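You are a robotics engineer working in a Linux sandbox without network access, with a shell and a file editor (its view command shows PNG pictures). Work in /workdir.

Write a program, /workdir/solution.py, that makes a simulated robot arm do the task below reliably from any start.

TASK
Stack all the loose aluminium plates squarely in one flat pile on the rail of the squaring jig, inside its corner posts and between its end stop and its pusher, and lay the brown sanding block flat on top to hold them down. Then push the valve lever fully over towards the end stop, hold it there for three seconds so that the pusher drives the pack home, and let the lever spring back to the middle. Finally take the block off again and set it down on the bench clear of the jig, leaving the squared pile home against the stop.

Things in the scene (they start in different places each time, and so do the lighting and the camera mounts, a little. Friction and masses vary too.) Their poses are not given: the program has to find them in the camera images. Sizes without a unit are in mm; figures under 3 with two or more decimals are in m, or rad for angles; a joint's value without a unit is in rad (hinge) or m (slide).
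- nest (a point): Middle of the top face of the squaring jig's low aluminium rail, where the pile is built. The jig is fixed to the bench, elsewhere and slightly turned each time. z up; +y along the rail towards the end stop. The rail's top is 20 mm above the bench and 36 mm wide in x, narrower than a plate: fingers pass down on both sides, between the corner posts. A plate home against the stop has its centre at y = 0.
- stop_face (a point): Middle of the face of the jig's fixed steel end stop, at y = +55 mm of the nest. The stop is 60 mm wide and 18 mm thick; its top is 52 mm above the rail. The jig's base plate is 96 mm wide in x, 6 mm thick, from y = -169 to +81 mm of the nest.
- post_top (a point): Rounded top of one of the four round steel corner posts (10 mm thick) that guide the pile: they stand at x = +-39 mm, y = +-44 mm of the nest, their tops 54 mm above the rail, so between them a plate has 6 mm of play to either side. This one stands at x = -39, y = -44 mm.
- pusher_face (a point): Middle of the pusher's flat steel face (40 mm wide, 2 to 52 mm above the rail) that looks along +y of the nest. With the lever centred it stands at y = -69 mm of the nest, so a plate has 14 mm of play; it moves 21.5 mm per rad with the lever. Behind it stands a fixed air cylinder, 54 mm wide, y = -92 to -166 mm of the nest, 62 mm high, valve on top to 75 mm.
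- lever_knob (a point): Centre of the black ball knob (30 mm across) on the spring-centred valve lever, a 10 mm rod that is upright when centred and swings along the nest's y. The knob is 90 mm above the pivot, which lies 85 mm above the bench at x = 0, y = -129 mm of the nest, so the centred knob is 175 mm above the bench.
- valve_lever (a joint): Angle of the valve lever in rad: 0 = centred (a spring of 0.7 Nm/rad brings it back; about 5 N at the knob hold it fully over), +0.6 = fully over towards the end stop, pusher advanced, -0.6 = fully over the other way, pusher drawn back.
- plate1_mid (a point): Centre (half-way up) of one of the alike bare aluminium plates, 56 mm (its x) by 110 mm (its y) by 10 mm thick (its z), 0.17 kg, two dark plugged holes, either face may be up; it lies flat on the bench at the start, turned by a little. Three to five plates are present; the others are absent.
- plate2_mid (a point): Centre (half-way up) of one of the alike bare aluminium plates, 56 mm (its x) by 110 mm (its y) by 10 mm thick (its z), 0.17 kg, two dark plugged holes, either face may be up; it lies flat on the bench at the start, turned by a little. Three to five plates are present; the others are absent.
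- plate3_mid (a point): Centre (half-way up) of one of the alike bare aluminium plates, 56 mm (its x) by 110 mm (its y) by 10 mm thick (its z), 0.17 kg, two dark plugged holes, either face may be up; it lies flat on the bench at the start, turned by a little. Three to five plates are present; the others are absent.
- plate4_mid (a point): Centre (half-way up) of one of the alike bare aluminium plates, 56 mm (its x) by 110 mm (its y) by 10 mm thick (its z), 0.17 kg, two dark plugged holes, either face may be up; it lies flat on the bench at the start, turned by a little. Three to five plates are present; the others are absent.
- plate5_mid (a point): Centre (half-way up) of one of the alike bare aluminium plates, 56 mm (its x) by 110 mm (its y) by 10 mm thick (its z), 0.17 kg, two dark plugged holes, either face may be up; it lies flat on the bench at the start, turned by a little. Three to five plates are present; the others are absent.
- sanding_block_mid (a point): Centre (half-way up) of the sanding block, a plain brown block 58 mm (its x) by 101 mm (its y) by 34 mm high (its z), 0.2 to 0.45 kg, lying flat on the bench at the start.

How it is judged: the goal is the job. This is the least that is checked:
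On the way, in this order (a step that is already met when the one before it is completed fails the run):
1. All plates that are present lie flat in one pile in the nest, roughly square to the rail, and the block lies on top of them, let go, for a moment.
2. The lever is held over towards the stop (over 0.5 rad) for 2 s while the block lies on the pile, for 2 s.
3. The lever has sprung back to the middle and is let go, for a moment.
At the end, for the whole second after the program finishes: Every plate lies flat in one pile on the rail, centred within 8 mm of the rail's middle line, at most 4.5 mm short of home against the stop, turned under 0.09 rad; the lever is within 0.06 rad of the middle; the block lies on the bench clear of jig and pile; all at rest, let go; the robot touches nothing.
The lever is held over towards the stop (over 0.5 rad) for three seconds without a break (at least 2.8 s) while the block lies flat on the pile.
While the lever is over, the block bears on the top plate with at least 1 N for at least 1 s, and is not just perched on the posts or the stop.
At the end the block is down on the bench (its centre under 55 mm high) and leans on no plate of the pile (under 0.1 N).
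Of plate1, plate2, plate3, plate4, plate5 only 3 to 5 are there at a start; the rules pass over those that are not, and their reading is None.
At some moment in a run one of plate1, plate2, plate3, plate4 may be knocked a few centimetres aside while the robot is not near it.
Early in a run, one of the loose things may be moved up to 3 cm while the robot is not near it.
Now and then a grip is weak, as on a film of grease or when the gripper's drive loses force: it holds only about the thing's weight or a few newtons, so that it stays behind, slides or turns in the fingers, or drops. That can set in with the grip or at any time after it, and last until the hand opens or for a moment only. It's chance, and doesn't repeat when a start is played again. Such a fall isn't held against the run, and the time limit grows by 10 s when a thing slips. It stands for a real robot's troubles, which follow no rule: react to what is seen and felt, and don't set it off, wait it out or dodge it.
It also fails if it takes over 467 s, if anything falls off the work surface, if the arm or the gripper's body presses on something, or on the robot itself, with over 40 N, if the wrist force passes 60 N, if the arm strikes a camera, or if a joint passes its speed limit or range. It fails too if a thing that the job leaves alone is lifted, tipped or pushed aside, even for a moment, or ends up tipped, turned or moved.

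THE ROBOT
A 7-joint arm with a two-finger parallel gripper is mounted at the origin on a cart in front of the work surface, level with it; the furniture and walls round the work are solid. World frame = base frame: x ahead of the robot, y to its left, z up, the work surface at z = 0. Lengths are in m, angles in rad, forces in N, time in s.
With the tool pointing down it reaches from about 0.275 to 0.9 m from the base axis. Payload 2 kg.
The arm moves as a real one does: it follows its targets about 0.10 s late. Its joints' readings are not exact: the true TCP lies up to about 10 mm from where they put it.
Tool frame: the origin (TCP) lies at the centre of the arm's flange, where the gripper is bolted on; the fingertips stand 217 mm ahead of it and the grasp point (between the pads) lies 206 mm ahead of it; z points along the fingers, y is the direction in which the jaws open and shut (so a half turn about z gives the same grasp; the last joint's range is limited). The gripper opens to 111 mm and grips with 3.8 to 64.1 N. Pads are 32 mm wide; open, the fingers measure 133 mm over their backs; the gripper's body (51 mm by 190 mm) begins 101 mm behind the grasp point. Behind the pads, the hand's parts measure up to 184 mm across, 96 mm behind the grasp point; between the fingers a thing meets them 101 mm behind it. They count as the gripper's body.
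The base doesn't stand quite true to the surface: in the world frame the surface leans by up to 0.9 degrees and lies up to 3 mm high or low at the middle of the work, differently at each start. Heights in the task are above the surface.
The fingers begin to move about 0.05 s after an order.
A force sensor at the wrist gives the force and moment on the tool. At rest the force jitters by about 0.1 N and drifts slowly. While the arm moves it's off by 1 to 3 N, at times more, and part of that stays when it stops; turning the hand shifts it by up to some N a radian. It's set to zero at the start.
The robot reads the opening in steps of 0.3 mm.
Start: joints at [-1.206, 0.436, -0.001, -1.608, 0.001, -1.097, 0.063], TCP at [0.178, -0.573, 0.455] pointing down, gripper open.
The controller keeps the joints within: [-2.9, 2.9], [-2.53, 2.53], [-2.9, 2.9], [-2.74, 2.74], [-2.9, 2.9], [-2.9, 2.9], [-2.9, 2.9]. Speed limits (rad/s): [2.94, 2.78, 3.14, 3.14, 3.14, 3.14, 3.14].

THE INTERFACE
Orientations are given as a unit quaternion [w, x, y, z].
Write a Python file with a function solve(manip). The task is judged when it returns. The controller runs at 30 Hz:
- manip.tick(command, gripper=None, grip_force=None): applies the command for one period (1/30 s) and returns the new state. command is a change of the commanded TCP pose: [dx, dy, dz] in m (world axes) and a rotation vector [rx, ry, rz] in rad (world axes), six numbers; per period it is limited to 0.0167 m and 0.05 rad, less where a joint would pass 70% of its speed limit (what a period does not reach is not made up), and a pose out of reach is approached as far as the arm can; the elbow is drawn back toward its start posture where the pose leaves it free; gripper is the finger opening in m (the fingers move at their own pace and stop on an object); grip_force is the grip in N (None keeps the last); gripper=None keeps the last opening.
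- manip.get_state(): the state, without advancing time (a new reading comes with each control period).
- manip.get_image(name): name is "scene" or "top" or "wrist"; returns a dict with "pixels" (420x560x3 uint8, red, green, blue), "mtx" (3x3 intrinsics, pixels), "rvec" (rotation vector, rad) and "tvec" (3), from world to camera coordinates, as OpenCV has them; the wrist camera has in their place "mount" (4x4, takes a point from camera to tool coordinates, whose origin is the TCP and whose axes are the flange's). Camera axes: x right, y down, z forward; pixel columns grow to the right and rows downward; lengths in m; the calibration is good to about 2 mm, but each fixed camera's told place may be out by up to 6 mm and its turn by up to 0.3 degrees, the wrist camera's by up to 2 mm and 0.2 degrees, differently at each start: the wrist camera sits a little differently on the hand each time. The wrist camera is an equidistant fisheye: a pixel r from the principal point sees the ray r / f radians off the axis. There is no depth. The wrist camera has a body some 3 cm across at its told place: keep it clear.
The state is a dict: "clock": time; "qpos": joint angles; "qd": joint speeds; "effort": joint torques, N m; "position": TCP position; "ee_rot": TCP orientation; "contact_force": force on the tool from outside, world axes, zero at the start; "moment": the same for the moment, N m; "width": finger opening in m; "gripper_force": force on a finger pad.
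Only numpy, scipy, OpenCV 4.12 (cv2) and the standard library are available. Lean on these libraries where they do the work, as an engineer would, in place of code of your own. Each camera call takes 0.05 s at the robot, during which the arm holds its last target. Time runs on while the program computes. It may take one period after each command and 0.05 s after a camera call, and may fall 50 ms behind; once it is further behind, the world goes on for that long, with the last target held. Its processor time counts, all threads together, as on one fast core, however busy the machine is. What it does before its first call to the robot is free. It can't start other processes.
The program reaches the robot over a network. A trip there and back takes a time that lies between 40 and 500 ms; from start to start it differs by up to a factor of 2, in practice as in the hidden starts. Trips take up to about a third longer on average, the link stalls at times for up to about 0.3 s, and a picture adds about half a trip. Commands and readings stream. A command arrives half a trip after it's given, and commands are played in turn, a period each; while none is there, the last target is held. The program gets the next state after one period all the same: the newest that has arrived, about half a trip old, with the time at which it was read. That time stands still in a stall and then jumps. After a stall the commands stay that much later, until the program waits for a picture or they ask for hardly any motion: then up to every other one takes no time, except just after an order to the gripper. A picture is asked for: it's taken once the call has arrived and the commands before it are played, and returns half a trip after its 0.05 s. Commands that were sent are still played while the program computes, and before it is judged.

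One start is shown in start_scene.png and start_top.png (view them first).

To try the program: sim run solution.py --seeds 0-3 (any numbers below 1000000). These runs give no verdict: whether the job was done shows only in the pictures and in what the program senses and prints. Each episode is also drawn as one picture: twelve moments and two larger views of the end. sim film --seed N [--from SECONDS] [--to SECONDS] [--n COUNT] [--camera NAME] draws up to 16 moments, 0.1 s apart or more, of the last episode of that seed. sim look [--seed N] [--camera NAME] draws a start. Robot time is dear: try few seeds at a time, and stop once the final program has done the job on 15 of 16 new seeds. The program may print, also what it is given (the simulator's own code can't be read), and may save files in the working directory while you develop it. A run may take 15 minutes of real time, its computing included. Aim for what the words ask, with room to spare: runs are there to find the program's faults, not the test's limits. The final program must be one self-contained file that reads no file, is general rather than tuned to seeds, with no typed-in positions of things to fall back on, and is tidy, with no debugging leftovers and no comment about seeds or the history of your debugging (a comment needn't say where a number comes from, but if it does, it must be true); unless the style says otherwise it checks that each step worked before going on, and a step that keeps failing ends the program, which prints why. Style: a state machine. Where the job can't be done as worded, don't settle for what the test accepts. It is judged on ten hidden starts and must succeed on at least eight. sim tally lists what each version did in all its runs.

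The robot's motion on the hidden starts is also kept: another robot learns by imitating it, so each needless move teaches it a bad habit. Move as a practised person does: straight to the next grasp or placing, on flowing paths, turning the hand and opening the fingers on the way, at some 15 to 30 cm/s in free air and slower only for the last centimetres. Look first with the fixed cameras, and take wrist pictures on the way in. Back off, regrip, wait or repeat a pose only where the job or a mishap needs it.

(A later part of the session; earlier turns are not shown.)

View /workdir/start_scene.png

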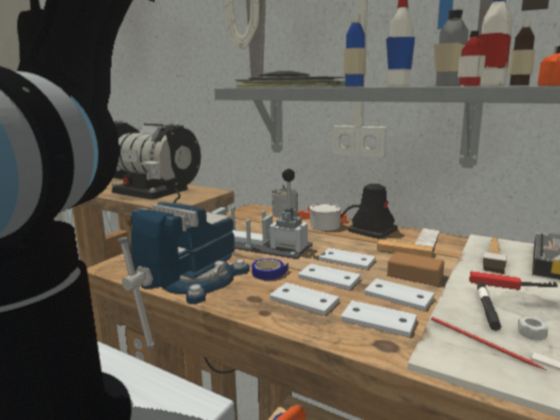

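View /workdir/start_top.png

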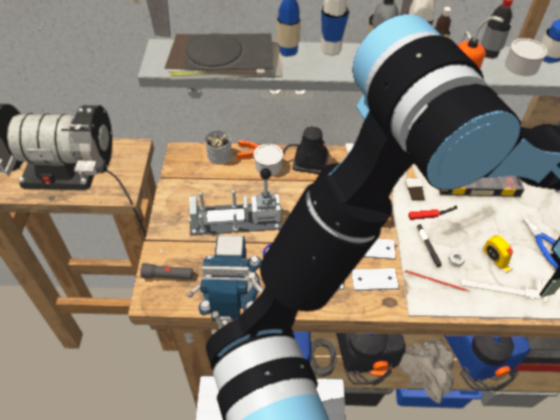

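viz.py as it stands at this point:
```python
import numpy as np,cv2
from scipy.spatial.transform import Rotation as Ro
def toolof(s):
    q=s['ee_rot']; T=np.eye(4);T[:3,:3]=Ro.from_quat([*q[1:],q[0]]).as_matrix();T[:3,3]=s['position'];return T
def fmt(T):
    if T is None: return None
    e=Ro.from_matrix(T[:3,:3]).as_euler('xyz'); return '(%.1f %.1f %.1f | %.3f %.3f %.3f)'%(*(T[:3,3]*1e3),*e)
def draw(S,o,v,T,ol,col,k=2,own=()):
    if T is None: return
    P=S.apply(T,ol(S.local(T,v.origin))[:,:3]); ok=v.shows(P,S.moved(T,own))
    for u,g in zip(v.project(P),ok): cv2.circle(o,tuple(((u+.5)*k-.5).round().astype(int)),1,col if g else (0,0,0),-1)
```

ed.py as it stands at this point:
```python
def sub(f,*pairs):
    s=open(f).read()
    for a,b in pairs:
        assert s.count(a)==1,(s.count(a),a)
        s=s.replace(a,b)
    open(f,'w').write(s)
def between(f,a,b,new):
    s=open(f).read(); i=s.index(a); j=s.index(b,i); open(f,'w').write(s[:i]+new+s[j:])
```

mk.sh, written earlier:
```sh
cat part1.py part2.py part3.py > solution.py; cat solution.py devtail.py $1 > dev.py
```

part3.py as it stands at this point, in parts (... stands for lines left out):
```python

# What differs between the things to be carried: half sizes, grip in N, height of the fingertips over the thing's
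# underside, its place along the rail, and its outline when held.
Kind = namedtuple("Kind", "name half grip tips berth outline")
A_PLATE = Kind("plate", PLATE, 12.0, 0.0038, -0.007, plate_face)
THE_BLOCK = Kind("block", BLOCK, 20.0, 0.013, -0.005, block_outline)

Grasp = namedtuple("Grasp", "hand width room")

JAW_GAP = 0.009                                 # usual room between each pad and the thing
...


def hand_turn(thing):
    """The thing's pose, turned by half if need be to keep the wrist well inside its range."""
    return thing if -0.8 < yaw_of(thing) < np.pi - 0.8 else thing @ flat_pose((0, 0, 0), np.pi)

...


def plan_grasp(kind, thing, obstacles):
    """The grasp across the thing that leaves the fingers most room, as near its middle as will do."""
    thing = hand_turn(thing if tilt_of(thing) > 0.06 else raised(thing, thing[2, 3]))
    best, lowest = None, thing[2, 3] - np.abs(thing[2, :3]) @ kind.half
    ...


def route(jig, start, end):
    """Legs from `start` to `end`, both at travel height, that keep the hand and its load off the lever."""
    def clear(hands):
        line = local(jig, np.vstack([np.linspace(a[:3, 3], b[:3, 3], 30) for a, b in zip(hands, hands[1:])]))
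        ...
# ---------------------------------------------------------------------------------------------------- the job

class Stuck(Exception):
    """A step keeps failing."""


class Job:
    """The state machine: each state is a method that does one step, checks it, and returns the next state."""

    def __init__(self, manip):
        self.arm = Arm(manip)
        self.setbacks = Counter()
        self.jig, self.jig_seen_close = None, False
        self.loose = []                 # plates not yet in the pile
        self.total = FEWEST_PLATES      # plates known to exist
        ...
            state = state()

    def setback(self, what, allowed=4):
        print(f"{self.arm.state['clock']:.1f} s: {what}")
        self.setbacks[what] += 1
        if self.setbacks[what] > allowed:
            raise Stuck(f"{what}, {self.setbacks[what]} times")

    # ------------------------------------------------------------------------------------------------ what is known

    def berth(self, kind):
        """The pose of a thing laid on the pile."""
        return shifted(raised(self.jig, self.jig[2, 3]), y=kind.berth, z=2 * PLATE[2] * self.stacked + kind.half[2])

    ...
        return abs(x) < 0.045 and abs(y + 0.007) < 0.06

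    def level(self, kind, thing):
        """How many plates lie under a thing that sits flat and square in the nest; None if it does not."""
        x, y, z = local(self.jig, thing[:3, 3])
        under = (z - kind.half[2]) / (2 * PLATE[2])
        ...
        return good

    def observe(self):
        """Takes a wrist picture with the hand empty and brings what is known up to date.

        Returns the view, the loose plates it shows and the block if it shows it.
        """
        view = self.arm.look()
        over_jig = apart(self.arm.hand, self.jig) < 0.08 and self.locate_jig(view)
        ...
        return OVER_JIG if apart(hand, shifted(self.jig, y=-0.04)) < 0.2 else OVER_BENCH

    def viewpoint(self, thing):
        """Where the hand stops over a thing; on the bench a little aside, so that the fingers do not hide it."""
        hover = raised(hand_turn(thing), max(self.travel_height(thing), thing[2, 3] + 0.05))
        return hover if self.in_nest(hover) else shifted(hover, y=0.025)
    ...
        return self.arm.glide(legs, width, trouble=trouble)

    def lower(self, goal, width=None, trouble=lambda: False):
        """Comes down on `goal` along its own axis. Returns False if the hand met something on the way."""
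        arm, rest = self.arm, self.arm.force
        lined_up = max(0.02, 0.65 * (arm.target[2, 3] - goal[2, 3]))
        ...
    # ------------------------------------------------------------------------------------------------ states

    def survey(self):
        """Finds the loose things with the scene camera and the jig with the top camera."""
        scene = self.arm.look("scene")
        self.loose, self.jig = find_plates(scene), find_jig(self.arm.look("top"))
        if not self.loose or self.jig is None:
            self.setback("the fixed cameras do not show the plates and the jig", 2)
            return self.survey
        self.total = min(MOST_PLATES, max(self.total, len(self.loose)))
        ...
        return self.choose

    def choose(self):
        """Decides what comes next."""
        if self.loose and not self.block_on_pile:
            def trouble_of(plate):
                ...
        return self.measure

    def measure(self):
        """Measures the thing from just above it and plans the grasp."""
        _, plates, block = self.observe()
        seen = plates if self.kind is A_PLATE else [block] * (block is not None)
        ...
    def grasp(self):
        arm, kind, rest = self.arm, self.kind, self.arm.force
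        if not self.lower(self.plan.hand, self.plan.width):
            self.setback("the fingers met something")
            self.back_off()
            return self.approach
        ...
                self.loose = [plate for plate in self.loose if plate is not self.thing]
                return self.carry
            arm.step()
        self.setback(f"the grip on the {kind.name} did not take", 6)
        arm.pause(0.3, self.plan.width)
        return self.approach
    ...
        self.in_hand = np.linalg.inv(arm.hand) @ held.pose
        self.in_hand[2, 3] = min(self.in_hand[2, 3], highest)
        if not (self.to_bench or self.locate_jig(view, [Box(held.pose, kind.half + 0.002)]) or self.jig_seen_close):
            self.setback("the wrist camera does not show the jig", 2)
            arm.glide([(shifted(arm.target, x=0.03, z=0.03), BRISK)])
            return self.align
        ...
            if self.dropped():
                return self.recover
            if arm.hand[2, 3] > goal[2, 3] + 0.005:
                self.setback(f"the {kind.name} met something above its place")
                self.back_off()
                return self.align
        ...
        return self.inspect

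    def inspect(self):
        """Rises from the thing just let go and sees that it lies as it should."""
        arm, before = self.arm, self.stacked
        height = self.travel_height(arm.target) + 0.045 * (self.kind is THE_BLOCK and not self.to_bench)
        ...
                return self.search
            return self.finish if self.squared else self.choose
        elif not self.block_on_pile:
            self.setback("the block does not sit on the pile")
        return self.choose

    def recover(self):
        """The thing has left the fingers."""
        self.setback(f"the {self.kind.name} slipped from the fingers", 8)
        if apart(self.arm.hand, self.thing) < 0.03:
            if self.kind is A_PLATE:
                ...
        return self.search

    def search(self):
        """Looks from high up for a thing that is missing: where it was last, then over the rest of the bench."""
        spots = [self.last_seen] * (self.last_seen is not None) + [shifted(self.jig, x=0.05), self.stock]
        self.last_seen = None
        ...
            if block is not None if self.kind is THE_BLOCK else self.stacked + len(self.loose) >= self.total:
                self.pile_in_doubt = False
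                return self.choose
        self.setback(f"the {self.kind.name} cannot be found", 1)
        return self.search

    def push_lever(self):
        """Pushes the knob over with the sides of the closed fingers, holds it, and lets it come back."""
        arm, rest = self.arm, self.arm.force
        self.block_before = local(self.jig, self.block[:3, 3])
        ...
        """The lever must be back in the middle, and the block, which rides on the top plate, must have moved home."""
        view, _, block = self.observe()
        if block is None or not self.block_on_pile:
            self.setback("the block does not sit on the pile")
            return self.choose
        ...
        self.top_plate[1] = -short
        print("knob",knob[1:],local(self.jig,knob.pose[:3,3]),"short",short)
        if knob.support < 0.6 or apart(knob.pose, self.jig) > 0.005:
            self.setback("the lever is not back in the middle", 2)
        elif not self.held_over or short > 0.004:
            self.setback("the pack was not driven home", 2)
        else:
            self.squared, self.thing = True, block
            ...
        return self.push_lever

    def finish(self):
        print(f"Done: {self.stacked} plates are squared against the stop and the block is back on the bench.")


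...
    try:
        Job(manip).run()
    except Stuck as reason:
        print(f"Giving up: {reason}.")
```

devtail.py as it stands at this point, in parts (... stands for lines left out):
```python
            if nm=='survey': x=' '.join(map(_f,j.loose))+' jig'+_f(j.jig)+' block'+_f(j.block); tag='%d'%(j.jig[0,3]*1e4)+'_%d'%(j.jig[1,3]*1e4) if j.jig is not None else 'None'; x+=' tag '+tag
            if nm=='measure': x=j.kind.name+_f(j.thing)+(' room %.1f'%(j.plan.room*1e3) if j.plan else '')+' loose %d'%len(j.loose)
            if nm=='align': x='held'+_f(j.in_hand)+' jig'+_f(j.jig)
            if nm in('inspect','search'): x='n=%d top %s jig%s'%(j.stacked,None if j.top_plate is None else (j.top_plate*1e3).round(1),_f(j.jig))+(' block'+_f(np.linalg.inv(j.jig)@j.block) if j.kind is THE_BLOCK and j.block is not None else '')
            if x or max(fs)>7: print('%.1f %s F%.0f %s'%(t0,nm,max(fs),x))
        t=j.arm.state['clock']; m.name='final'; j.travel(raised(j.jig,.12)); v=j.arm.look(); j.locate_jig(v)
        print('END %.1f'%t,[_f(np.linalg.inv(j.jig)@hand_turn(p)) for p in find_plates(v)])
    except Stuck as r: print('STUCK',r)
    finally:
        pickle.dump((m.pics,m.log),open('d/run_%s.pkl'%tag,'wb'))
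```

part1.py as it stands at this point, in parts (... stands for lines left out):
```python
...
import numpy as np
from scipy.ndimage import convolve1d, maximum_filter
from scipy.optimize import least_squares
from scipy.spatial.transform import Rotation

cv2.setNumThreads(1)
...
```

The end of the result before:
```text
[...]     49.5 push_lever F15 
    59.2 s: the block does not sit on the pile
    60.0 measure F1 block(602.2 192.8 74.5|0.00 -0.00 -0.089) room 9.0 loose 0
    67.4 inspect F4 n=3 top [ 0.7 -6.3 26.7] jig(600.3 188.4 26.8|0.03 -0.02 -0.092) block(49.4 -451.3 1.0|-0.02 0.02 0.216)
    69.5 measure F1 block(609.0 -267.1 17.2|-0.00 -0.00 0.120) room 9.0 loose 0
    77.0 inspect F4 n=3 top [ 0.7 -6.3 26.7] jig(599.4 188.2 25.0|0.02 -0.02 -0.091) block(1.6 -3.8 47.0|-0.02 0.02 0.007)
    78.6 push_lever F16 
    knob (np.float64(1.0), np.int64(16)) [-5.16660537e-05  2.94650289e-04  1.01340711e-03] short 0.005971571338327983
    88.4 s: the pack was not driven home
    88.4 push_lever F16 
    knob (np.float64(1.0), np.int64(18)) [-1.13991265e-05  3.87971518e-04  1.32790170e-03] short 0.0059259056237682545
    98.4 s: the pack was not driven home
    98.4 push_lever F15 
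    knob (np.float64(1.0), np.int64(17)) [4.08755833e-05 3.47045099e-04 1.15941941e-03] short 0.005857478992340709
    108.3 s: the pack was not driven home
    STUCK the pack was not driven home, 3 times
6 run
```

```bash
cd /workdir; cat > t9.py <<'E'
import pickle,glob,time,sys,solution as S
from viz import *
out=[]
for f,zz in (('5994_1939',.075),('5928_1672',.09),('5877_1644',.08)):
  for i,(c,im,s,nm) in enumerate(pickle.load(open('d/run_%s.pkl'%f,'rb'))[0]):
    if nm=='check_squared' and len(out)<6 and s['clock']<90:
        v=S.View(im,toolof(s),s['width']); b=S.find_block(v,zz); print(fmt(b)); o=cv2.resize(im['pixels'][...,::-1],None,fx=4,fy=4,interpolation=cv2.INTER_CUBIC); draw(S,o,v,b,S.block_outline,(255,0,0),4); out.append(o[400:1300,830:1330])
cv2.imwrite('m.png',np.hstack(out))
E
python3 t9.py
```

View /workdir/m.png

```text
(602.9 192.9 76.6 | 0.002 -0.002 -0.088)
(601.3 183.4 76.6 | 0.001 -0.002 -0.083)
(598.4 163.7 94.9 | -0.001 -0.001 -0.049)
(588.4 161.9 82.2 | 0.000 -0.002 -0.134)
```

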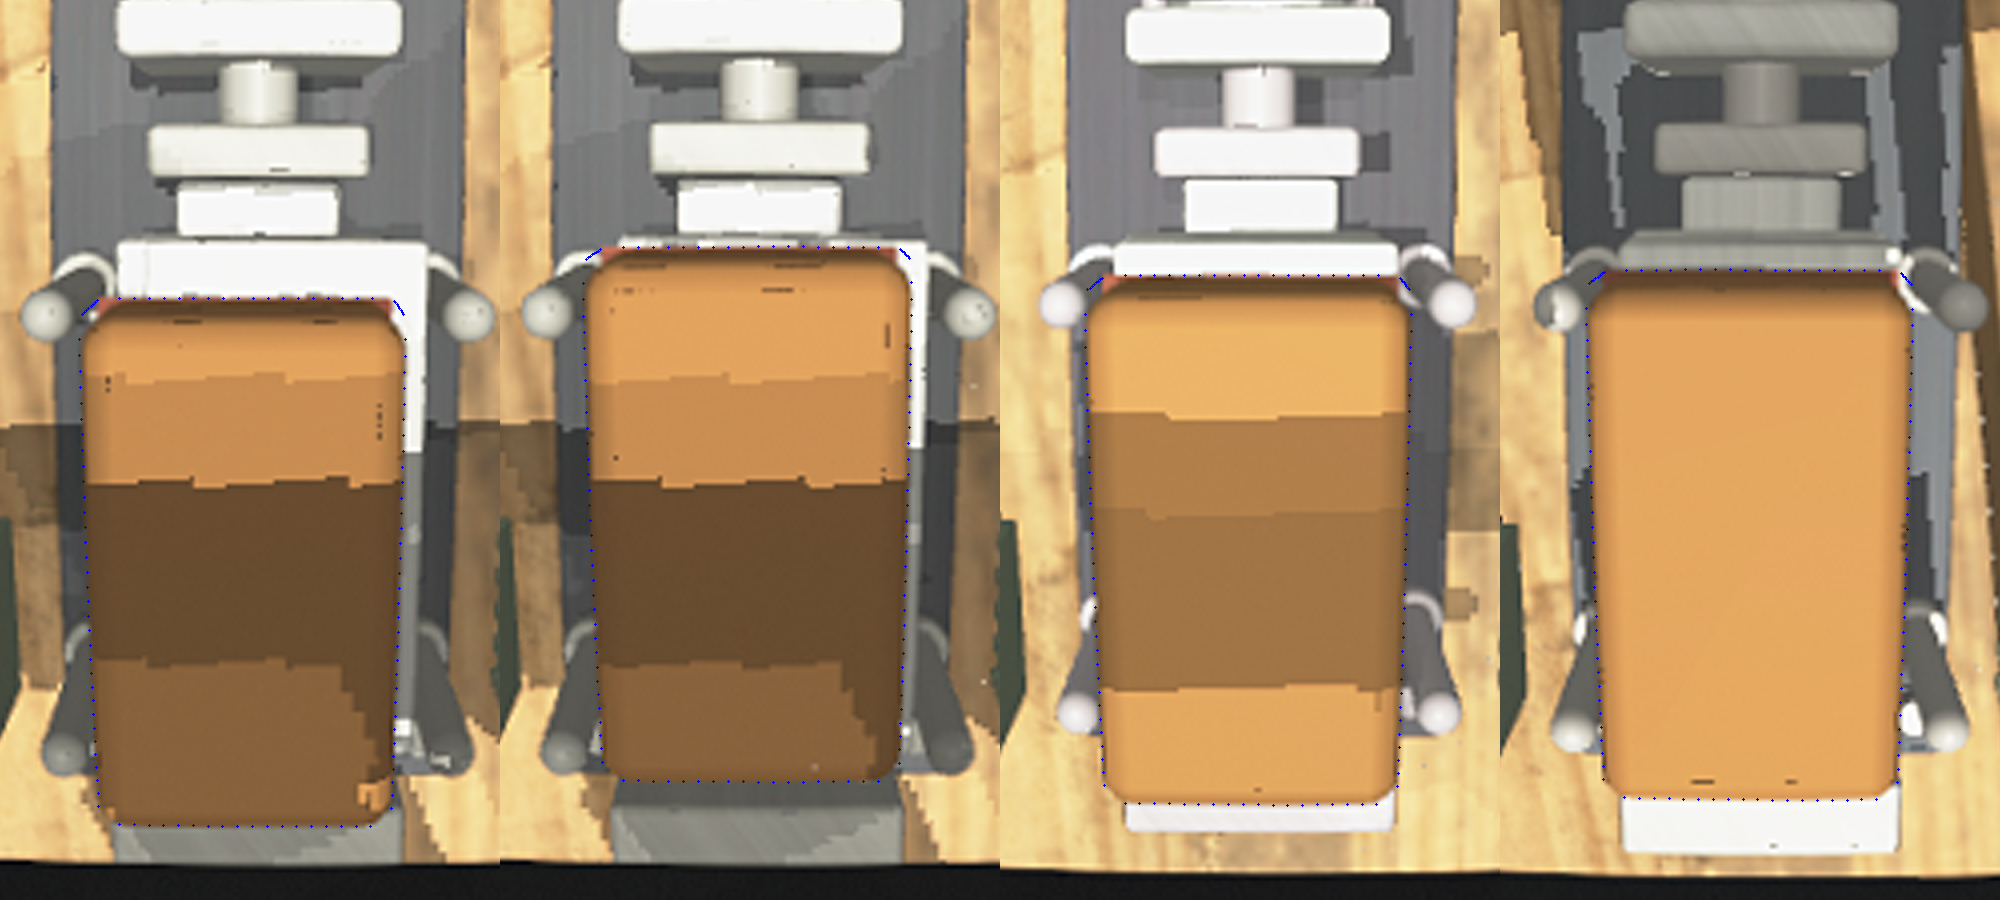

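```bash
cd /workdir; sim film --seed 7 --from 35 --to 47 --n 16 --camera top; python3 - <<'E'
import pickle,cv2,numpy as np
a=pickle.load(open('d/run_5994_1939.pkl','rb'))[0]
z=lambda im,r:cv2.resize(im['pixels'][r[0]:r[0]+260,r[1]:r[1]+160,::-1],None,fx=3,fy=3,interpolation=cv2.INTER_CUBIC)
ins=[p for p in a if p[3] in('inspect','align') and 32<p[2]['clock']<51]
cv2.imwrite('m.png',np.hstack([z(p[1],(60,190)) for p in ins]))
E
```

View /workdir/m.png

```text
picture: /workdir/pics/part_0_7.png
```

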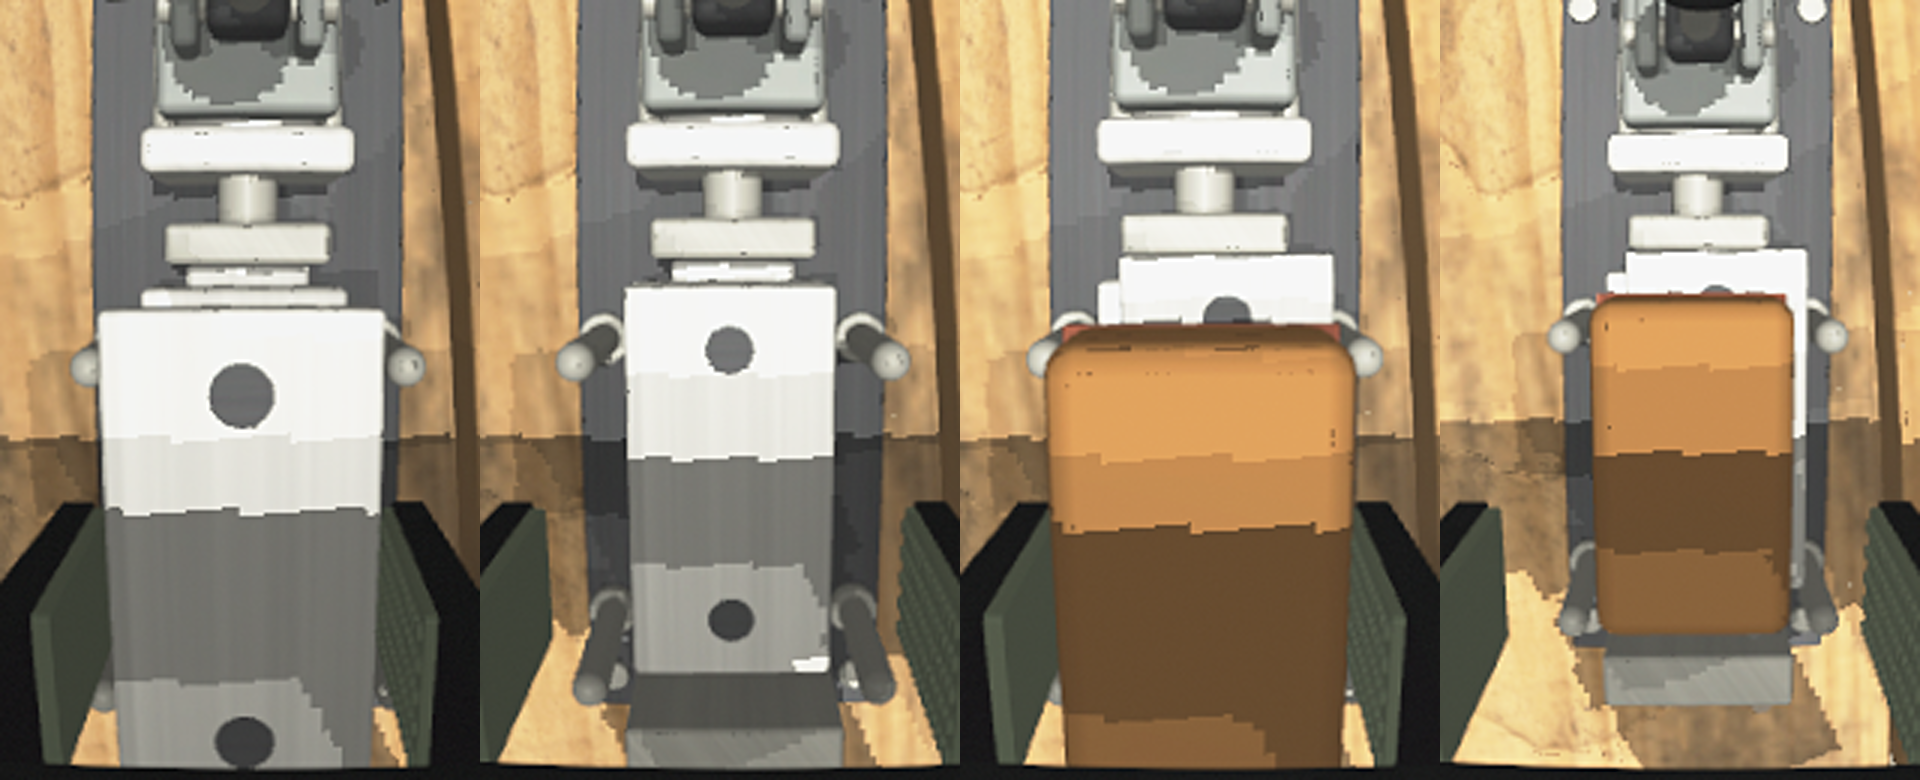

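```bash
cd /workdir; cat >> part1.py <<'E'


BARE_RAIL = np.vstack([samples([(side * RAIL.half[0], y, 0.0) for y in (-0.0585, -0.0595, -0.0605)],
                               (0, 1, 0), (side, 0, 0), LIGHT, -1) for side in (-1, 1)])


def pack_is_home(view, jig):
    """Whether the rail lies bare just behind the place of a plate that is home, so that no plate is short of it."""
    edges, _, met = find_edges(view, jig, BARE_RAIL, 3)
    close = np.linalg.norm(edges - view.project(apply(jig, BARE_RAIL[:, POINT])), axis=1) < 1.5
    return np.mean(met & close) > 0.6


def find_clutter(view, around, boxes):
    """Points of the bench near the point `around` that are covered by something other than the known boxes."""
    cells = np.arange(-0.1, 0.1, 0.003)
    grid = (np.dstack([*np.meshgrid(cells, cells), np.zeros((len(cells),) * 2)]) + around).reshape(-1, 3)
    red = view.at(grid)[:, RED]
    odd = ((red < GREY) | (red > 0.25)) & view.shows(grid, [Box(box.pose, box.half + 0.004) for box in boxes])
    odd = cv2.morphologyEx(odd.reshape(len(cells), -1).astype(np.uint8), cv2.MORPH_OPEN, np.ones((4, 4), np.uint8))
    return grid[odd.ravel() > 0]
E
sed -i 's/^from scipy.spatial.transform import Rotation/from scipy.spatial.distance import cdist\nfrom scipy.spatial.transform import Rotation/' part1.py
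cat > part3.py <<'E'


# ---------------------------------------------------------------------------------------------------- planning

# What differs between the things to be carried: half sizes, grip in N, height of the fingertips over the thing's
# underside, its place along the rail, and its outline when held.
Kind = namedtuple("Kind", "name half grip tips berth outline")
A_PLATE = Kind("plate", PLATE, 12.0, 0.0038, -0.007, plate_face)
THE_BLOCK = Kind("block", BLOCK, 20.0, 0.013, -0.005, block_outline)

Grasp = namedtuple("Grasp", "hand width room")

JAW_GAP = 0.007                                 # usual room between each pad and the thing
AMPLE_ROOM, LEAST_ROOM = 0.005, 0.0033          # about the fingers, for a grasp
SQUEEZE = 0.008                                 # the jaws are sent this much narrower than the thing
LET_GO_GAP = 0.0025                             # the arm is stiff, so things are let go just short of pressing
HOLD_TIME = 3.0
OVER_BENCH, OVER_JIG, OVER_ALL = 0.085, 0.12, 0.22      # travel heights of the fingertips
DETOUR = ((0.088, -0.225), (0.094, -0.09))      # corners of the way round the lever, on its side away from the robot
CLUTTER_HEIGHT = 0.06                           # assumed for things of unknown shape
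NO_CLUTTER = np.empty((0, 3))
BODY_POINTS = np.array(list(product(np.linspace(-0.095, 0.095, 11), (-0.026, 0.026), (0.11, 0.13, 0.15, 0.17))))


def raised(hand, height):
    """The pose made upright at another height."""
    return flat_pose((*hand[:2, 3], height), yaw_of(hand))


def upright(hand):
    return raised(hand, hand[2, 3])


def shifted(hand, x=0.0, y=0.0, z=0.0):
    return hand @ pose((x, y, z))


def leans(thing):
    return tilt_of(thing) > 0.07


def hand_turn(thing):
    """The thing's pose, turned by half if need be to keep the wrist well inside its range."""
    return thing if -0.8 < yaw_of(thing) < np.pi - 0.8 else thing @ flat_pose((0, 0, 0), np.pi)


def room_about(points, boxes, clutter):
    """Least distance from the points to the boxes and the clutter, negative inside a box."""
    least = np.inf
    for box in boxes:
        beyond = np.abs(local(box.pose, points)) - box.half
        least = min(least, np.min(np.linalg.norm(np.maximum(beyond, 0), axis=1) + np.minimum(beyond.max(axis=1), 0)))
    if len(clutter):
        least = min(least, cdist(points[points[:, 2] < CLUTTER_HEIGHT, :2], clutter[:, :2]).min(initial=np.inf))
    return least


def hand_points(width):
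    """Points on the fingers and the gripper's body, in the hand frame."""
    side, back, y, up = np.array(list(product((-1, 1), (0, 0.5, 1), np.linspace(-PAD_HALF, PAD_HALF, 5),
                                              np.r_[0.005, np.arange(0.0, 0.11, 0.01)]))).T
    return np.r_[np.c_[side * (width / 2 + back * (FINGER_THICK + FINGER_FLARE * up)), y, up], BODY_POINTS]


def plan_grasp(kind, thing, boxes, clutter=NO_CLUTTER):
    """The grasp across the thing that leaves the fingers most room, as near its middle as will do."""
    thing = hand_turn(thing if leans(thing) else upright(thing))
    best, lowest = None, thing[2, 3] - np.abs(thing[2, :3]) @ kind.half
    for along, gap in product((0.0, 0.01, -0.01), (JAW_GAP, 0.005, 0.0035)):
        width = 2 * (kind.half[0] + gap)
        hand, points = shifted(thing, y=along, z=kind.tips - kind.half[2]), hand_points(width)
        lift = max(0.0, lowest + A_PLATE.tips - apply(hand, points)[:, 2].min())    # off the bench, if the thing leans
        hand, purchase = shifted(hand, z=lift / hand[2, 2]), 2 * kind.half[2] - kind.tips - lift
        room = min(gap, purchase + 0.001, room_about(apply(hand, points), boxes, clutter))
        if best is None or room > best.room + 0.0003:
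            best = Grasp(hand, width, room)
        if best.room > AMPLE_ROOM - 1e-6:
            break
    return best


def plan_slide(kind, thing, boxes, clutter):
    """The shortest level shift that gives a hemmed-in thing room for the fingers, or None."""
    rim = apply(thing, PLATE_RIM[:, POINT] / PLATE * kind.half * [1, 1, -0.5])
    allowed = min(0.002, room_about(rim, boxes, clutter) - 0.0005)
    for distance, angle in product((0.012, 0.02, 0.03, 0.045), np.radians([0, 180, 45, 135, 225, 315, 90, 270])):
        shift = distance * np.array([np.cos(angle + yaw_of(thing)), np.sin(angle + yaw_of(thing)), 0.0])
        if (all(room_about(rim + share * shift, boxes, clutter) > allowed for share in (0.3, 0.6, 1.0))
                and plan_grasp(kind, pose(shift) @ thing, boxes, clutter).room > JAW_GAP - 0.001):
            return shift
    return None


def route(jig, start, end, margin):
    """Legs from `start` to `end`, both at travel height, that keep the hand and its load off the lever."""
    def clear(hands):
        line = local(jig, np.vstack([np.linspace(a[:3, 3], b[:3, 3], 30) for a, b in zip(hands, hands[1:])]))
        return not np.any((np.abs(line[:, 0]) < 0.08 + margin) & (np.abs(line[:, 1] - KNOB[1]) < 0.065))

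    turned = any(apart(hand, jig) < 0.3 and abs(yaw_of(hand) - yaw_of(jig)) > 0.6 for hand in (start, end))
    first, second = (raised(shifted(jig, x + margin, y), OVER_JIG) for x, y in DETOUR)
    ways = [[start, *corners, end] for corners in ([], [first], [second], [first, second], [second, first])]
    ways = [way for way in ways if clear(way) and not turned]
    over = [start, raised(start, OVER_ALL), raised(end, OVER_ALL), end]
    way = min(ways, key=lambda hands: sum(apart(a, b) for a, b in zip(hands, hands[1:])), default=over)
    return [(hand, FAST) for hand in way[1:]]


# ---------------------------------------------------------------------------------------------------- the job

class Stuck(Exception):
    """A step keeps failing."""


class Job:
    """The state machine: each state is a method that does one step, checks it, and returns the next state.

    survey -> choose -> approach -> measure -> grasp -> carry -> align -> place -> inspect -> choose ...
    With the block on the pile: push_lever -> check_squared -> grasp ... inspect -> review.
    Mishaps lead through slide_clear, recover and search back into the cycle.
    """

    def __init__(self, manip):
        self.arm = Arm(manip)
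        self.setbacks = Counter()
        self.jig, self.jig_seen_close = None, False
        self.stock = None                       # middle of where the plates lay at first
        self.loose = []                         # plates that are not in the pile
        self.total, self.stacked = FEWEST_PLATES, 0
        self.top_plate = None                   # as last seen, in the frame of the nest
        self.pile_in_doubt = False              # a plate came down over the nest and has not been seen since
        self.block, self.block_on_pile = None, False
        self.held_over, self.squared = False, False
        self.homes = {}                         # by kind, a place on the bench from which one was taken
        self.kind, self.thing = None, None      # what is being fetched, and its pose
        self.plan, self.slide, self.in_hand = None, None, None
        self.to_bench = False                   # the thing in the hand goes to the bench, not on the pile
        self.last_seen = None                   # where to look first for something that went missing

    def run(self):
        state = self.survey
        while state is not None:
            state = state()

    def setback(self, what, allowed=4):
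        print(f"{self.arm.state['clock']:.1f} s: {what}")
        self.setbacks[what] += 1
        if self.setbacks[what] > allowed:
            raise Stuck(f"{what}, {self.setbacks[what]} times")

    # ------------------------------------------------------------------------------------------------ what is known

    def berth(self, kind):
        """The pose of a thing laid on the pile."""
        return shifted(upright(self.jig), y=kind.berth, z=2 * PLATE[2] * self.stacked + kind.half[2])

    def destination(self):
        return self.homes[self.kind.name] if self.to_bench else self.berth(self.kind)

    def pile_boxes(self):
        height = 2 * PLATE[2] * self.stacked
        return moved(self.jig, [span((-0.030, 0.030), (-0.065, 0.055), (0.0, height))] if height else [])

    def obstacles(self, thing):
        things = [Box(plate, PLATE) for plate in self.loose] + [Box(self.block, BLOCK)] * (self.block is not None)
        return [box for box in things if box.pose is not thing] + moved(self.jig, [BASE, RAIL, *JIG_UPRIGHTS])

    def forget(self, plate):
        self.loose = [other for other in self.loose if other is not plate]

    def in_nest(self, thing):
        x, y, _ = local(self.jig, thing[:3, 3])
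        return abs(x) < 0.045 and abs(y + 0.007) < 0.06

    def on_bench(self, kind, thing):
        return not leans(thing) and thing[2, 3] - kind.half[2] < self.jig[2, 3] - RAIL_HEIGHT + 0.008

    def level(self, kind, thing):
        """How many plates lie under a thing that sits flat and square in the nest; None if it does not."""
        x, y, z = local(self.jig, thing[:3, 3])
        under = (z - kind.half[2]) / (2 * PLATE[2])
        square = abs(half_turn(yaw_of(thing) - yaw_of(self.jig))) < 0.1 and not leans(thing)
        inside = abs(x) < 0.008 and abs(y + 0.007) < 0.064 - kind.half[1]
        return round(under) if square and inside and abs(under - round(under)) < 0.4 else None

    def locate_jig(self, view, boxes=()):
        boxes = [*boxes, *self.pile_boxes()] + [Box(self.block, BLOCK)] * self.block_on_pile
        if self.jig_seen_close:
            found = refit_jig(view, self.jig, doubt(0.003, 0.003, 0.004, 0.005, 0.01), (6, 3, 2), boxes)
        else:
            found = refit_jig(view, self.jig, doubt(0.015, 0.015, 0.01, 0.01, 0.05), (24, 12, 5, 2), boxes)
        good = found.support > 0.55 and found.edges > 35
        if good:
            self.jig, self.jig_seen_close = found.pose, True
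        return good

    def observe(self):
        """Takes a wrist picture with the hand empty and brings what is known up to date.

        Returns the view, the loose plates it shows and the block if it shows it.
        """
        view = self.arm.look()
        over_jig = apart(self.arm.hand, self.jig) < 0.09 and (self.locate_jig(view) or self.jig_seen_close)
        seen = []
        for plate in find_plates(view, [self.berth(A_PLATE)] if over_jig and self.pile_in_doubt else []):
            if not self.in_nest(plate):
                seen.append(plate)
            elif over_jig:
                self.pile_in_doubt = False
                self.top_plate = np.linalg.inv(self.jig) @ plate
                under = self.level(A_PLATE, plate)
                if under in range(MOST_PLATES):
                    self.stacked = under + 1
                else:
                    seen.append(plate)
                    self.stacked = min(self.stacked, max(0, int(self.top_plate[2, 3] / (2 * PLATE[2]))))

        def out_of_sight(old):
            holes = apply(old, HOLES)
            return apart(old, view.eye) > 0.16 or not view.shows(np.r_[holes + 0.01, holes - 0.01]).all()

        self.loose = seen + [old for old in self.loose
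                             if out_of_sight(old) and all(apart(old, new) > 0.05 for new in seen)]
        self.total = min(MOST_PLATES, max(self.total, self.stacked + len(seen)))

        block = find_block(view, self.berth(THE_BLOCK)[2, 3] if over_jig and self.kind is THE_BLOCK else BLOCK[2])
        if block is not None and (over_jig or not self.in_nest(block)):
            self.block, self.block_on_pile = block, self.level(THE_BLOCK, block) == self.stacked
        return view, seen, block

    # ------------------------------------------------------------------------------------------------ moving

    def travel_height(self, hand):
        return OVER_JIG if apart(hand, shifted(self.jig, y=-0.04)) < 0.2 else OVER_BENCH

    def viewpoint(self, thing):
        """Where the hand stops over a thing; on the bench a little aside, so that the fingers do not hide it."""
        hover = raised(hand_turn(thing), max(self.travel_height(thing), thing[2, 3] + 0.05))
        return hover if apart(hover, self.jig) < 0.22 else shifted(hover, y=0.025)

    def travel(self, end, width=None, trouble=None):
        """Lifts clear and crosses to `end`."""
        start = self.arm.target
        height = self.travel_height(start)
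        legs = [(raised(start, height), BRISK)] if start[2, 3] < height - 0.01 else []
        legs += route(self.jig, legs[0][0] if legs else start, end, 0.0 if self.jig_seen_close else 0.015)
        return self.arm.glide(legs, width, trouble=trouble)

    def lower(self, goal, width=None, slow_for=0.008, trouble=lambda: False):
        """Comes down on `goal` along its own axis. Returns False if the hand met something on the way."""
        arm, rest = self.arm, self.arm.force
        lined_up = max(slow_for + 0.01, 0.65 * (arm.target[2, 3] - goal[2, 3]))
        if apart(goal, self.jig) < 0.15:
            lined_up = max(lined_up, self.jig[2, 3] + 0.075 - goal[2, 3])
        legs = [(shifted(goal, z=lined_up), BRISK), (shifted(goal, z=slow_for), BRISK), (goal, GENTLE)]
        return arm.glide(legs, width, blend=0.4, trouble=lambda: np.linalg.norm(arm.force - rest) > 12 or trouble())

    def back_off(self):
        self.arm.glide([(shifted(self.arm.hand, z=0.002), FAST)], blend=0.15)
        self.arm.glide([(raised(self.arm.target, self.travel_height(self.arm.target)), BRISK)])

    def dropped(self):
        return self.arm.state["width"] < 2 * self.kind.half[0] - SQUEEZE / 2

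    def open_width(self):
        return 2 * (self.kind.half[0] + JAW_GAP)

    # ------------------------------------------------------------------------------------------------ states

    def survey(self):
        """Finds the loose things with the scene camera and the jig with the top camera."""
        scene = self.arm.look("scene")
        self.loose, self.jig = find_plates(scene), find_jig(self.arm.look("top"))
        if not self.loose or self.jig is None:
            self.setback("the fixed cameras do not show the plates and the jig", 2)
            return self.survey
        self.total = min(MOST_PLATES, max(self.total, len(self.loose)))
        self.stock = pose(np.mean([plate[:3, 3] for plate in self.loose], axis=0))
        self.block = spot_block(scene, self.stock[:3, 3])
        return self.choose

    def choose(self):
        """Decides what comes next."""
        def rank(plate):
            room = plan_grasp(A_PLATE, plate, self.obstacles(plate)).room
            return not self.in_nest(plate), not leans(plate), room < LEAST_ROOM, apart(plate, self.arm.target)

        if self.loose or self.stacked < self.total:
            self.squared = False
            if not self.block_on_pile:
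                self.kind, self.thing = A_PLATE, min(self.loose, key=rank, default=None)
                return self.approach if self.loose else self.search
        elif self.block_on_pile and not self.squared:
            return self.push_lever
        self.kind, self.thing = THE_BLOCK, self.block
        return self.search if self.block is None else self.approach

    def approach(self):
        self.travel(self.viewpoint(self.thing), self.open_width())
        return self.measure

    def measure(self):
        """Measures the thing from just above it and plans the grasp."""
        kind = self.kind
        view, plates, block = self.observe()
        seen = plates if kind is A_PLATE else [block] * (block is not None)
        seen = [thing for thing in seen if apart(thing, self.thing) < 0.07]
        if not seen:
            self.setback(f"the {kind.name} is not where it was")
            self.forget(self.thing)
            self.last_seen = self.thing
            return self.search
        if kind is THE_BLOCK and self.loose and not self.block_on_pile:
            return self.choose
        nearest = min(seen, key=lambda thing: apart(thing, self.thing))
        self.thing = max((thing for thing in seen if apart(thing, nearest) < 0.05), key=lambda thing: thing[2, 3])
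        boxes, clutter = self.obstacles(self.thing), NO_CLUTTER
        if self.on_bench(kind, self.thing):
            clutter = find_clutter(view, apply(self.thing, (0, 0, -kind.half[2])), [*boxes, Box(self.thing, kind.half)])
        self.plan = plan_grasp(kind, self.thing, boxes, clutter)
        if self.plan.room >= LEAST_ROOM:
            return self.grasp
        self.setback(f"the {kind.name} leaves no room for the fingers", 6)
        self.slide = None if self.in_nest(self.thing) else plan_slide(kind, self.thing, boxes, clutter)
        if self.slide is not None:
            return self.slide_clear
        return self.grasp if self.plan.room > LEAST_ROOM / 2 else self.choose

    def slide_clear(self):
        """Sets the fingertips lightly on a hemmed-in thing and draws it into the open."""
        arm = self.arm
        top = shifted(upright(hand_turn(self.thing)), z=self.kind.half[2] + 0.004 + 0.016 * tilt_of(self.thing))
        if not self.lower(top, 0.012):
            self.back_off()
            return self.approach
        arm.pause(0.5)
        rest = arm.force
        for _ in range(150):
            arm.step(shifted(arm.target, z=-0.00007))
            if arm.force[2] - rest[2] > 2.5:
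                arm.step(raised(arm.target, arm.hand[2, 3] - 0.0007))
                arm.glide([(pose(self.slide) @ arm.target, 0.03)], trouble=lambda: arm.force[2] - rest[2] > 30)
                self.thing[:3, 3] += self.slide
                break
        self.travel(self.viewpoint(self.thing))
        arm.pause(0.2, self.open_width())
        return self.measure

    def grasp(self):
        """Comes down round the thing and closes the fingers until they are felt to hold it."""
        arm, kind, rest = self.arm, self.kind, self.arm.force
        if not self.lower(self.plan.hand, self.plan.width, 0.008 if self.plan.room > AMPLE_ROOM else 0.035):
            self.setback("the fingers met something")
            self.back_off()
            return self.approach
        arm.step(width=2 * kind.half[0] - SQUEEZE, grip=kind.grip)
        deadline, eased = arm.state["clock"] + 2.0, False
        while arm.state["clock"] < deadline and not self.dropped():
            if arm.force[2] - rest[2] > 6 and not eased:
                arm.step(shifted(arm.target, z=0.002))
                eased = True
            if abs(arm.state["width"] - 2 * kind.half[0]) < 0.002 and arm.state["gripper_force"] > 0.6 * kind.grip:
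                self.in_hand = pose((0.0, *local(arm.target, self.thing[:3, 3])[1:]))
                return self.carry
            arm.step()
        self.setback(f"the grip on the {kind.name} did not take", 6)
        arm.pause(0.3, self.plan.width)
        return self.approach

    def carry(self):
        """Takes the thing to a point over its place."""
        if self.on_bench(self.kind, self.thing):
            self.homes.setdefault(self.kind.name, upright(hand_turn(self.thing)))
        self.to_bench = self.kind is THE_BLOCK and (self.squared or self.block_on_pile)
        self.block_on_pile = False
        self.forget(self.thing)
        place = self.destination()
        return self.align if self.travel(raised(place, self.travel_height(place)), trouble=self.dropped) else self.recover

    def align(self):
        """Measures, in one picture, how the thing sits in the hand and where the jig is."""
        arm, kind = self.arm, self.kind
        view = arm.look()
        if self.dropped():
            return self.recover
        expected = arm.hand @ self.in_hand
        held = fit(view, kind.outline, expected, np.array([0.002, 0.006, 0.003, 0.02, 0.01, 0.01]), (6, 3, 2))
        if held.support < 0.65:
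            loosely = np.array([0.002, 0.02, 0.01, 0.3, 0.1, 0.01])
            held = max((fit(view, kind.outline, expected @ pose((0, slide, 0), (turn, 0, 0)), loosely, (12, 5, 2))
                        for slide, turn in product((0.0, -0.015, 0.015), (0.0, -0.3, 0.3))), key=lambda f: f.support)
        highest = self.in_hand[2, 3] + 0.002            # a slip can only let the thing down
        self.in_hand = np.linalg.inv(arm.hand) @ held.pose
        self.in_hand[2, 3] = min(self.in_hand[2, 3], highest)
        if self.to_bench:
            return self.place
        if (held.support < 0.5 or abs(self.in_hand[1, 3]) > 0.013) and kind.name in self.homes:
            self.setback(f"the {kind.name} has shifted in the fingers")
            self.to_bench, place = True, self.homes[kind.name]
            return self.align if self.travel(raised(place, OVER_BENCH), trouble=self.dropped) else self.recover
        if not (self.locate_jig(view, [Box(held.pose, kind.half + 0.002)]) or self.jig_seen_close):
            self.setback("the wrist camera does not show the jig", 2)
            arm.glide([(shifted(arm.target, x=0.04, z=0.03), BRISK)])
            return self.align
        return self.place

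    def place(self):
        """Lowers the thing onto its place and lets go."""
        arm, kind, place = self.arm, self.kind, self.destination()
        goal = shifted(place, *([0.0, 0.0, LET_GO_GAP] - self.in_hand[:3, 3]))
        if not self.lower(goal, trouble=self.dropped):
            if self.dropped():
                return self.recover
            if arm.hand[2, 3] > goal[2, 3] + 0.005:
                self.setback(f"the {kind.name} met something above its place")
                self.back_off()
                return self.align
        arm.pause(0.07)
        arm.pause(0.17, self.open_width())
        self.last_seen, self.pile_in_doubt = place, kind is A_PLATE and not self.to_bench
        return self.inspect

    def inspect(self):
        """Rises from the thing just let go and sees that it lies as it should."""
        arm, kind, before = self.arm, self.kind, self.stacked
        height = self.travel_height(arm.target) + 0.045 * (kind is THE_BLOCK and not self.to_bench)
        arm.glide([(raised(arm.target, height), BRISK)], blend=0.4)
        _, _, block = self.observe()
        if self.pile_in_doubt or (kind is THE_BLOCK and block is None):
            self.setback(f"the {kind.name} is not where it was put")
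            return self.search
        self.last_seen = None
        if not (self.to_bench or self.block_on_pile or self.stacked > before):
            self.setback(f"the {kind.name} does not sit on the pile")
        return self.review if self.squared and self.on_bench(THE_BLOCK, self.block) else self.choose

    def recover(self):
        """The thing has left the fingers: it stayed behind, or it fell on the way."""
        hand = self.arm.hand
        self.setback(f"the {self.kind.name} slipped from the fingers", 8)
        if apart(hand, self.thing) < 0.03:
            self.loose += [self.thing] * (self.kind is A_PLATE)
            return self.approach
        self.last_seen, self.pile_in_doubt = hand, self.kind is A_PLATE and apart(hand, self.jig) < 0.15
        return self.search

    def search(self):
        """Looks from high up for a thing that is missing: where it was last, then over the rest of the bench."""
        places = [self.last_seen] * (self.last_seen is not None) + [self.jig, shifted(self.jig, y=-0.16), self.stock]
        self.last_seen = None
        for place in places:
            end = flat_pose((*place[:2, 3], OVER_ALL), yaw_of(self.jig))
            self.arm.glide([(raised(self.arm.target, OVER_ALL), BRISK), (shifted(end, y=0.04), FAST)], 0.1, width_after=1)
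            _, _, block = self.observe()
            if block is not None if self.kind is THE_BLOCK else self.stacked + len(self.loose) >= self.total:
                self.pile_in_doubt = False
                return self.choose
        self.setback(f"the {self.kind.name} cannot be found", 1)
        return self.choose if self.kind is A_PLATE and self.loose and not self.pile_in_doubt else self.search

    def push_lever(self):
        """Pushes the knob over with the sides of the closed fingers, holds it, and lets it come back."""
        arm, rest = self.arm, self.arm.force

        def behind_knob(angle, gap=0.0):
            knob = PIVOT + LEVER_LENGTH * np.array([0.0, np.sin(angle), np.cos(angle)])
            return flat_pose(apply(self.jig, knob - [0.0, KNOB_RADIUS + PAD_HALF + gap, 0.007]), yaw_of(self.jig))

        def push():
            return (rest - arm.force) @ self.jig[:3, 1]

        ready = behind_knob(0.0, 0.012)
        above = shifted(ready, z=0.045)
        ahead = shifted(above, y=0.11)
        legs = [(ahead, BRISK), (above, FAST), (ready, BRISK)]
        arm.glide(legs + [(behind_knob(angle), 0.09) for angle in np.linspace(0.0, LEVER_OVER - 0.04, 5)], 0.0, blend=0.4)
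        for _ in range(50):                             # on until the lever's own stop is felt
            arm.step(shifted(arm.target, y=0.00015))
            if push() > 9:
                arm.step(shifted(arm.target, y=local(arm.target, arm.hand[:3, 3])[1] + 0.001))
                break
        pushes, until = [], arm.state["clock"] + HOLD_TIME
        while arm.state["clock"] < until:
            arm.step()
            pushes.append(push())
        self.held_over = min(pushes) > 2.0 and local(behind_knob(0.52), arm.hand[:3, 3])[1] > 0
        legs = [(behind_knob(angle), BRISK) for angle in (0.4, 0.2, 0.0)]
        legs += [(ready, BRISK), (above, BRISK), (ahead, FAST), (self.viewpoint(self.block), BRISK)]
        arm.glide(legs, self.open_width(), blend=0.4, width_after=5)
        return self.check_squared

    def check_squared(self):
        """Sees that the lever is back in the middle and the pack is home, and plans the grasp of the block."""
        view, _, block = self.observe()
        if block is None or not self.block_on_pile:
            self.setback("the block does not sit on the pile")
            return self.search if block is None else self.choose
        knob = fit(view, knob_outline, self.jig, doubt(0.002, 0.01, 0.002, 0.001, 0.001), (12, 3))
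        if knob.support < 0.6 or apart(knob.pose, self.jig) > 0.005:
            self.setback("the lever is not back in the middle", 2)
            return self.push_lever
        if not (self.held_over and pack_is_home(view, self.jig)):
            self.setback("the pack was not driven home", 2)
            return self.push_lever
        self.squared, self.thing, self.plan = True, block, plan_grasp(THE_BLOCK, block, self.obstacles(block))
        return self.grasp

    def review(self):
        """Looks at the bare pile, which may have been disturbed since it was squared."""
        self.travel(raised(shifted(self.jig, y=0.005), OVER_JIG))
        self.top_plate = None
        view, _, _ = self.observe()
        top_is_home = self.top_plate is None or (self.top_plate[1, 3] > -0.0035
                                                 and abs(half_turn(yaw_of(self.top_plate))) < 0.06)
        if self.loose or not (top_is_home and pack_is_home(view, self.jig)):
            self.setback("the pile is no longer home", 1)
            self.squared = False
            return self.choose
        print(f"Done: {self.stacked} plates are squared against the stop and the block is back on the bench.")
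        return None


def solve(manip):
    try:
        Job(manip).run()
    except Stuck as reason:
        print(f"Giving up: {reason}.")
E
python3 - <<'E'
from ed import *
between('devtail.py',"        t=j.arm.state['clock']; m.name='final'","    except Stuck","")
sub('devtail.py',("if nm in('inspect','search'): x='n=%d top %s jig%s'%(j.stacked,None if j.top_plate is None else (j.top_plate*1e3).round(1),_f(j.jig))","if nm in('inspect','search','review'): x='n=%d/%d loose %d top %s'%(j.stacked,j.total,len(j.loose),_f(j.top_plate))"))
E
sh mk.sh; cat > t10.py <<'E'
import pickle,glob,time,sys,solution as S
from viz import *
for f in sorted(glob.glob('d/run_*')):
  P=pickle.load(open(f,'rb'))[0]; jig=S.find_jig(S.View(P[1][1])); o=[]
  for i,(c,im,s,nm) in enumerate(P):
    if c!='wrist' or nm=='align': continue
    v=S.View(im,toolof(s),s['width'])
    if s['position'][1]>.08:
        r=S.refit_jig(v,jig,S.doubt(.015,.015,.01,.01,.05),(24,12,5,2),S.moved(jig,[S.span((-.03,.03),(-.065,.055),(0,.05))]))
        e,_,met=S.find_edges(v,r.pose,S.BARE_RAIL,3); d=np.linalg.norm(e-v.project(S.apply(r.pose,S.BARE_RAIL[:,:3])),axis=1)
        o.append('%s:%d(%.1f)'%(nm[:3],sum(met&(d<1.5)),np.median(d)))
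    elif nm=='measure':
        pl=S.find_plates(v); b=S.find_block(v,.017); bx=[S.Box(p,S.PLATE) for p in pl]+([S.Box(b,S.BLOCK)] if b is not None else [])
        t=min(bx,key=lambda p:S.apart(p.pose,v.tool)); cl=S.find_clutter(v,S.apply(t.pose,(0,0,-t.half[2])),bx)
        o.append('room%.0f'%(1e3*S.room_about(S.apply(t.pose,S.hand_points(.07)),[],cl)))
  print(f,' '.join(o))
E
python3 t10.py; python3 - <<'E'
import pickle,numpy as np,solution as S
P=pickle.load(open('d/run_6008_1599.pkl','rb'))[0]
A=[];b=[]
for im,uv in((P[0][1],(223,79)),(P[1][1],(143,82))):
    v=S.View(im); d=v.eye[:3,:3]@np.r_[(np.array(uv)-v.centre)/v.focal,1]; d/=np.linalg.norm(d); M=np.eye(3)-np.outer(d,d); A.append(M); b.append(M@v.origin)
print('shelf corner',np.linalg.lstsq(np.vstack(A),np.hstack(b),rcond=None)[0])
E
```

```text
d/run_5722_1577.pkl room48 ins:0(1.8) room68 ins:0(1.1) room56 ins:0(3.5) room47 ins:2(0.3) room1 ins:2(0.8) che:6(0.2) fin:6(0.1)
d/run_5820_1995.pkl room52 ins:0(1.6) roominf ins:0(1.2) roominf ins:0(1.5) room56 ins:0(1.6) room47 ins:0(2.6) mea:6(0.4)
d/run_5877_1644.pkl room50 ins:0(1.8) roominf ins:0(2.3) room47 ins:1(2.0) room45 ins:1(0.9) room2 ins:1(2.2) che:6(0.2) fin:6(0.2)
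d/run_5877_1645.pkl room50 ins:0(2.4) roominf ins:1(1.7) room47 room47 ins:0(1.0) mea:1(0.9)
d/run_5928_1672.pkl room50 ins:0(2.0) roominf ins:2(1.4) roominf ins:2(1.2) room52 ins:1(1.0) room48 ins:1(1.8) room2 ins:0(2.8) che:6(0.1) fin:6(0.3)
d/run_5962_1713.pkl roominf ins:0(2.8) roominf ins:0(0.3) room23 ins:0(1.9) room35 ins:1(0.8) che:6(0.1) fin:6(0.3)
d/run_5967_1843.pkl room52 ins:0(2.7) roominf ins:0(1.4) room72 ins:1(0.1) room45 ins:0(1.6) che:6(0.1) fin:6(0.4)
d/run_5994_1939.pkl room57 ins:0(1.6) roominf ins:0(2.2) room48 ins:0(1.8) room41 ins:0(3.0) che:6(0.4) mea:6(0.2) room42 ins:6(0.3) che:6(0.2) che:6(0.2) che:6(0.2)
d/run_6008_1599.pkl room47 ins:0(1.9) roominf ins:0(1.3) room42 ins:0(0.6) room41 room41 ins:0(1.1) mea:6(0.1)
d/run_6009_1599.pkl ins:2(0.2)
d/run_None.pkl 
shelf corner [0.73704699 0.32581939 0.36200555]
```

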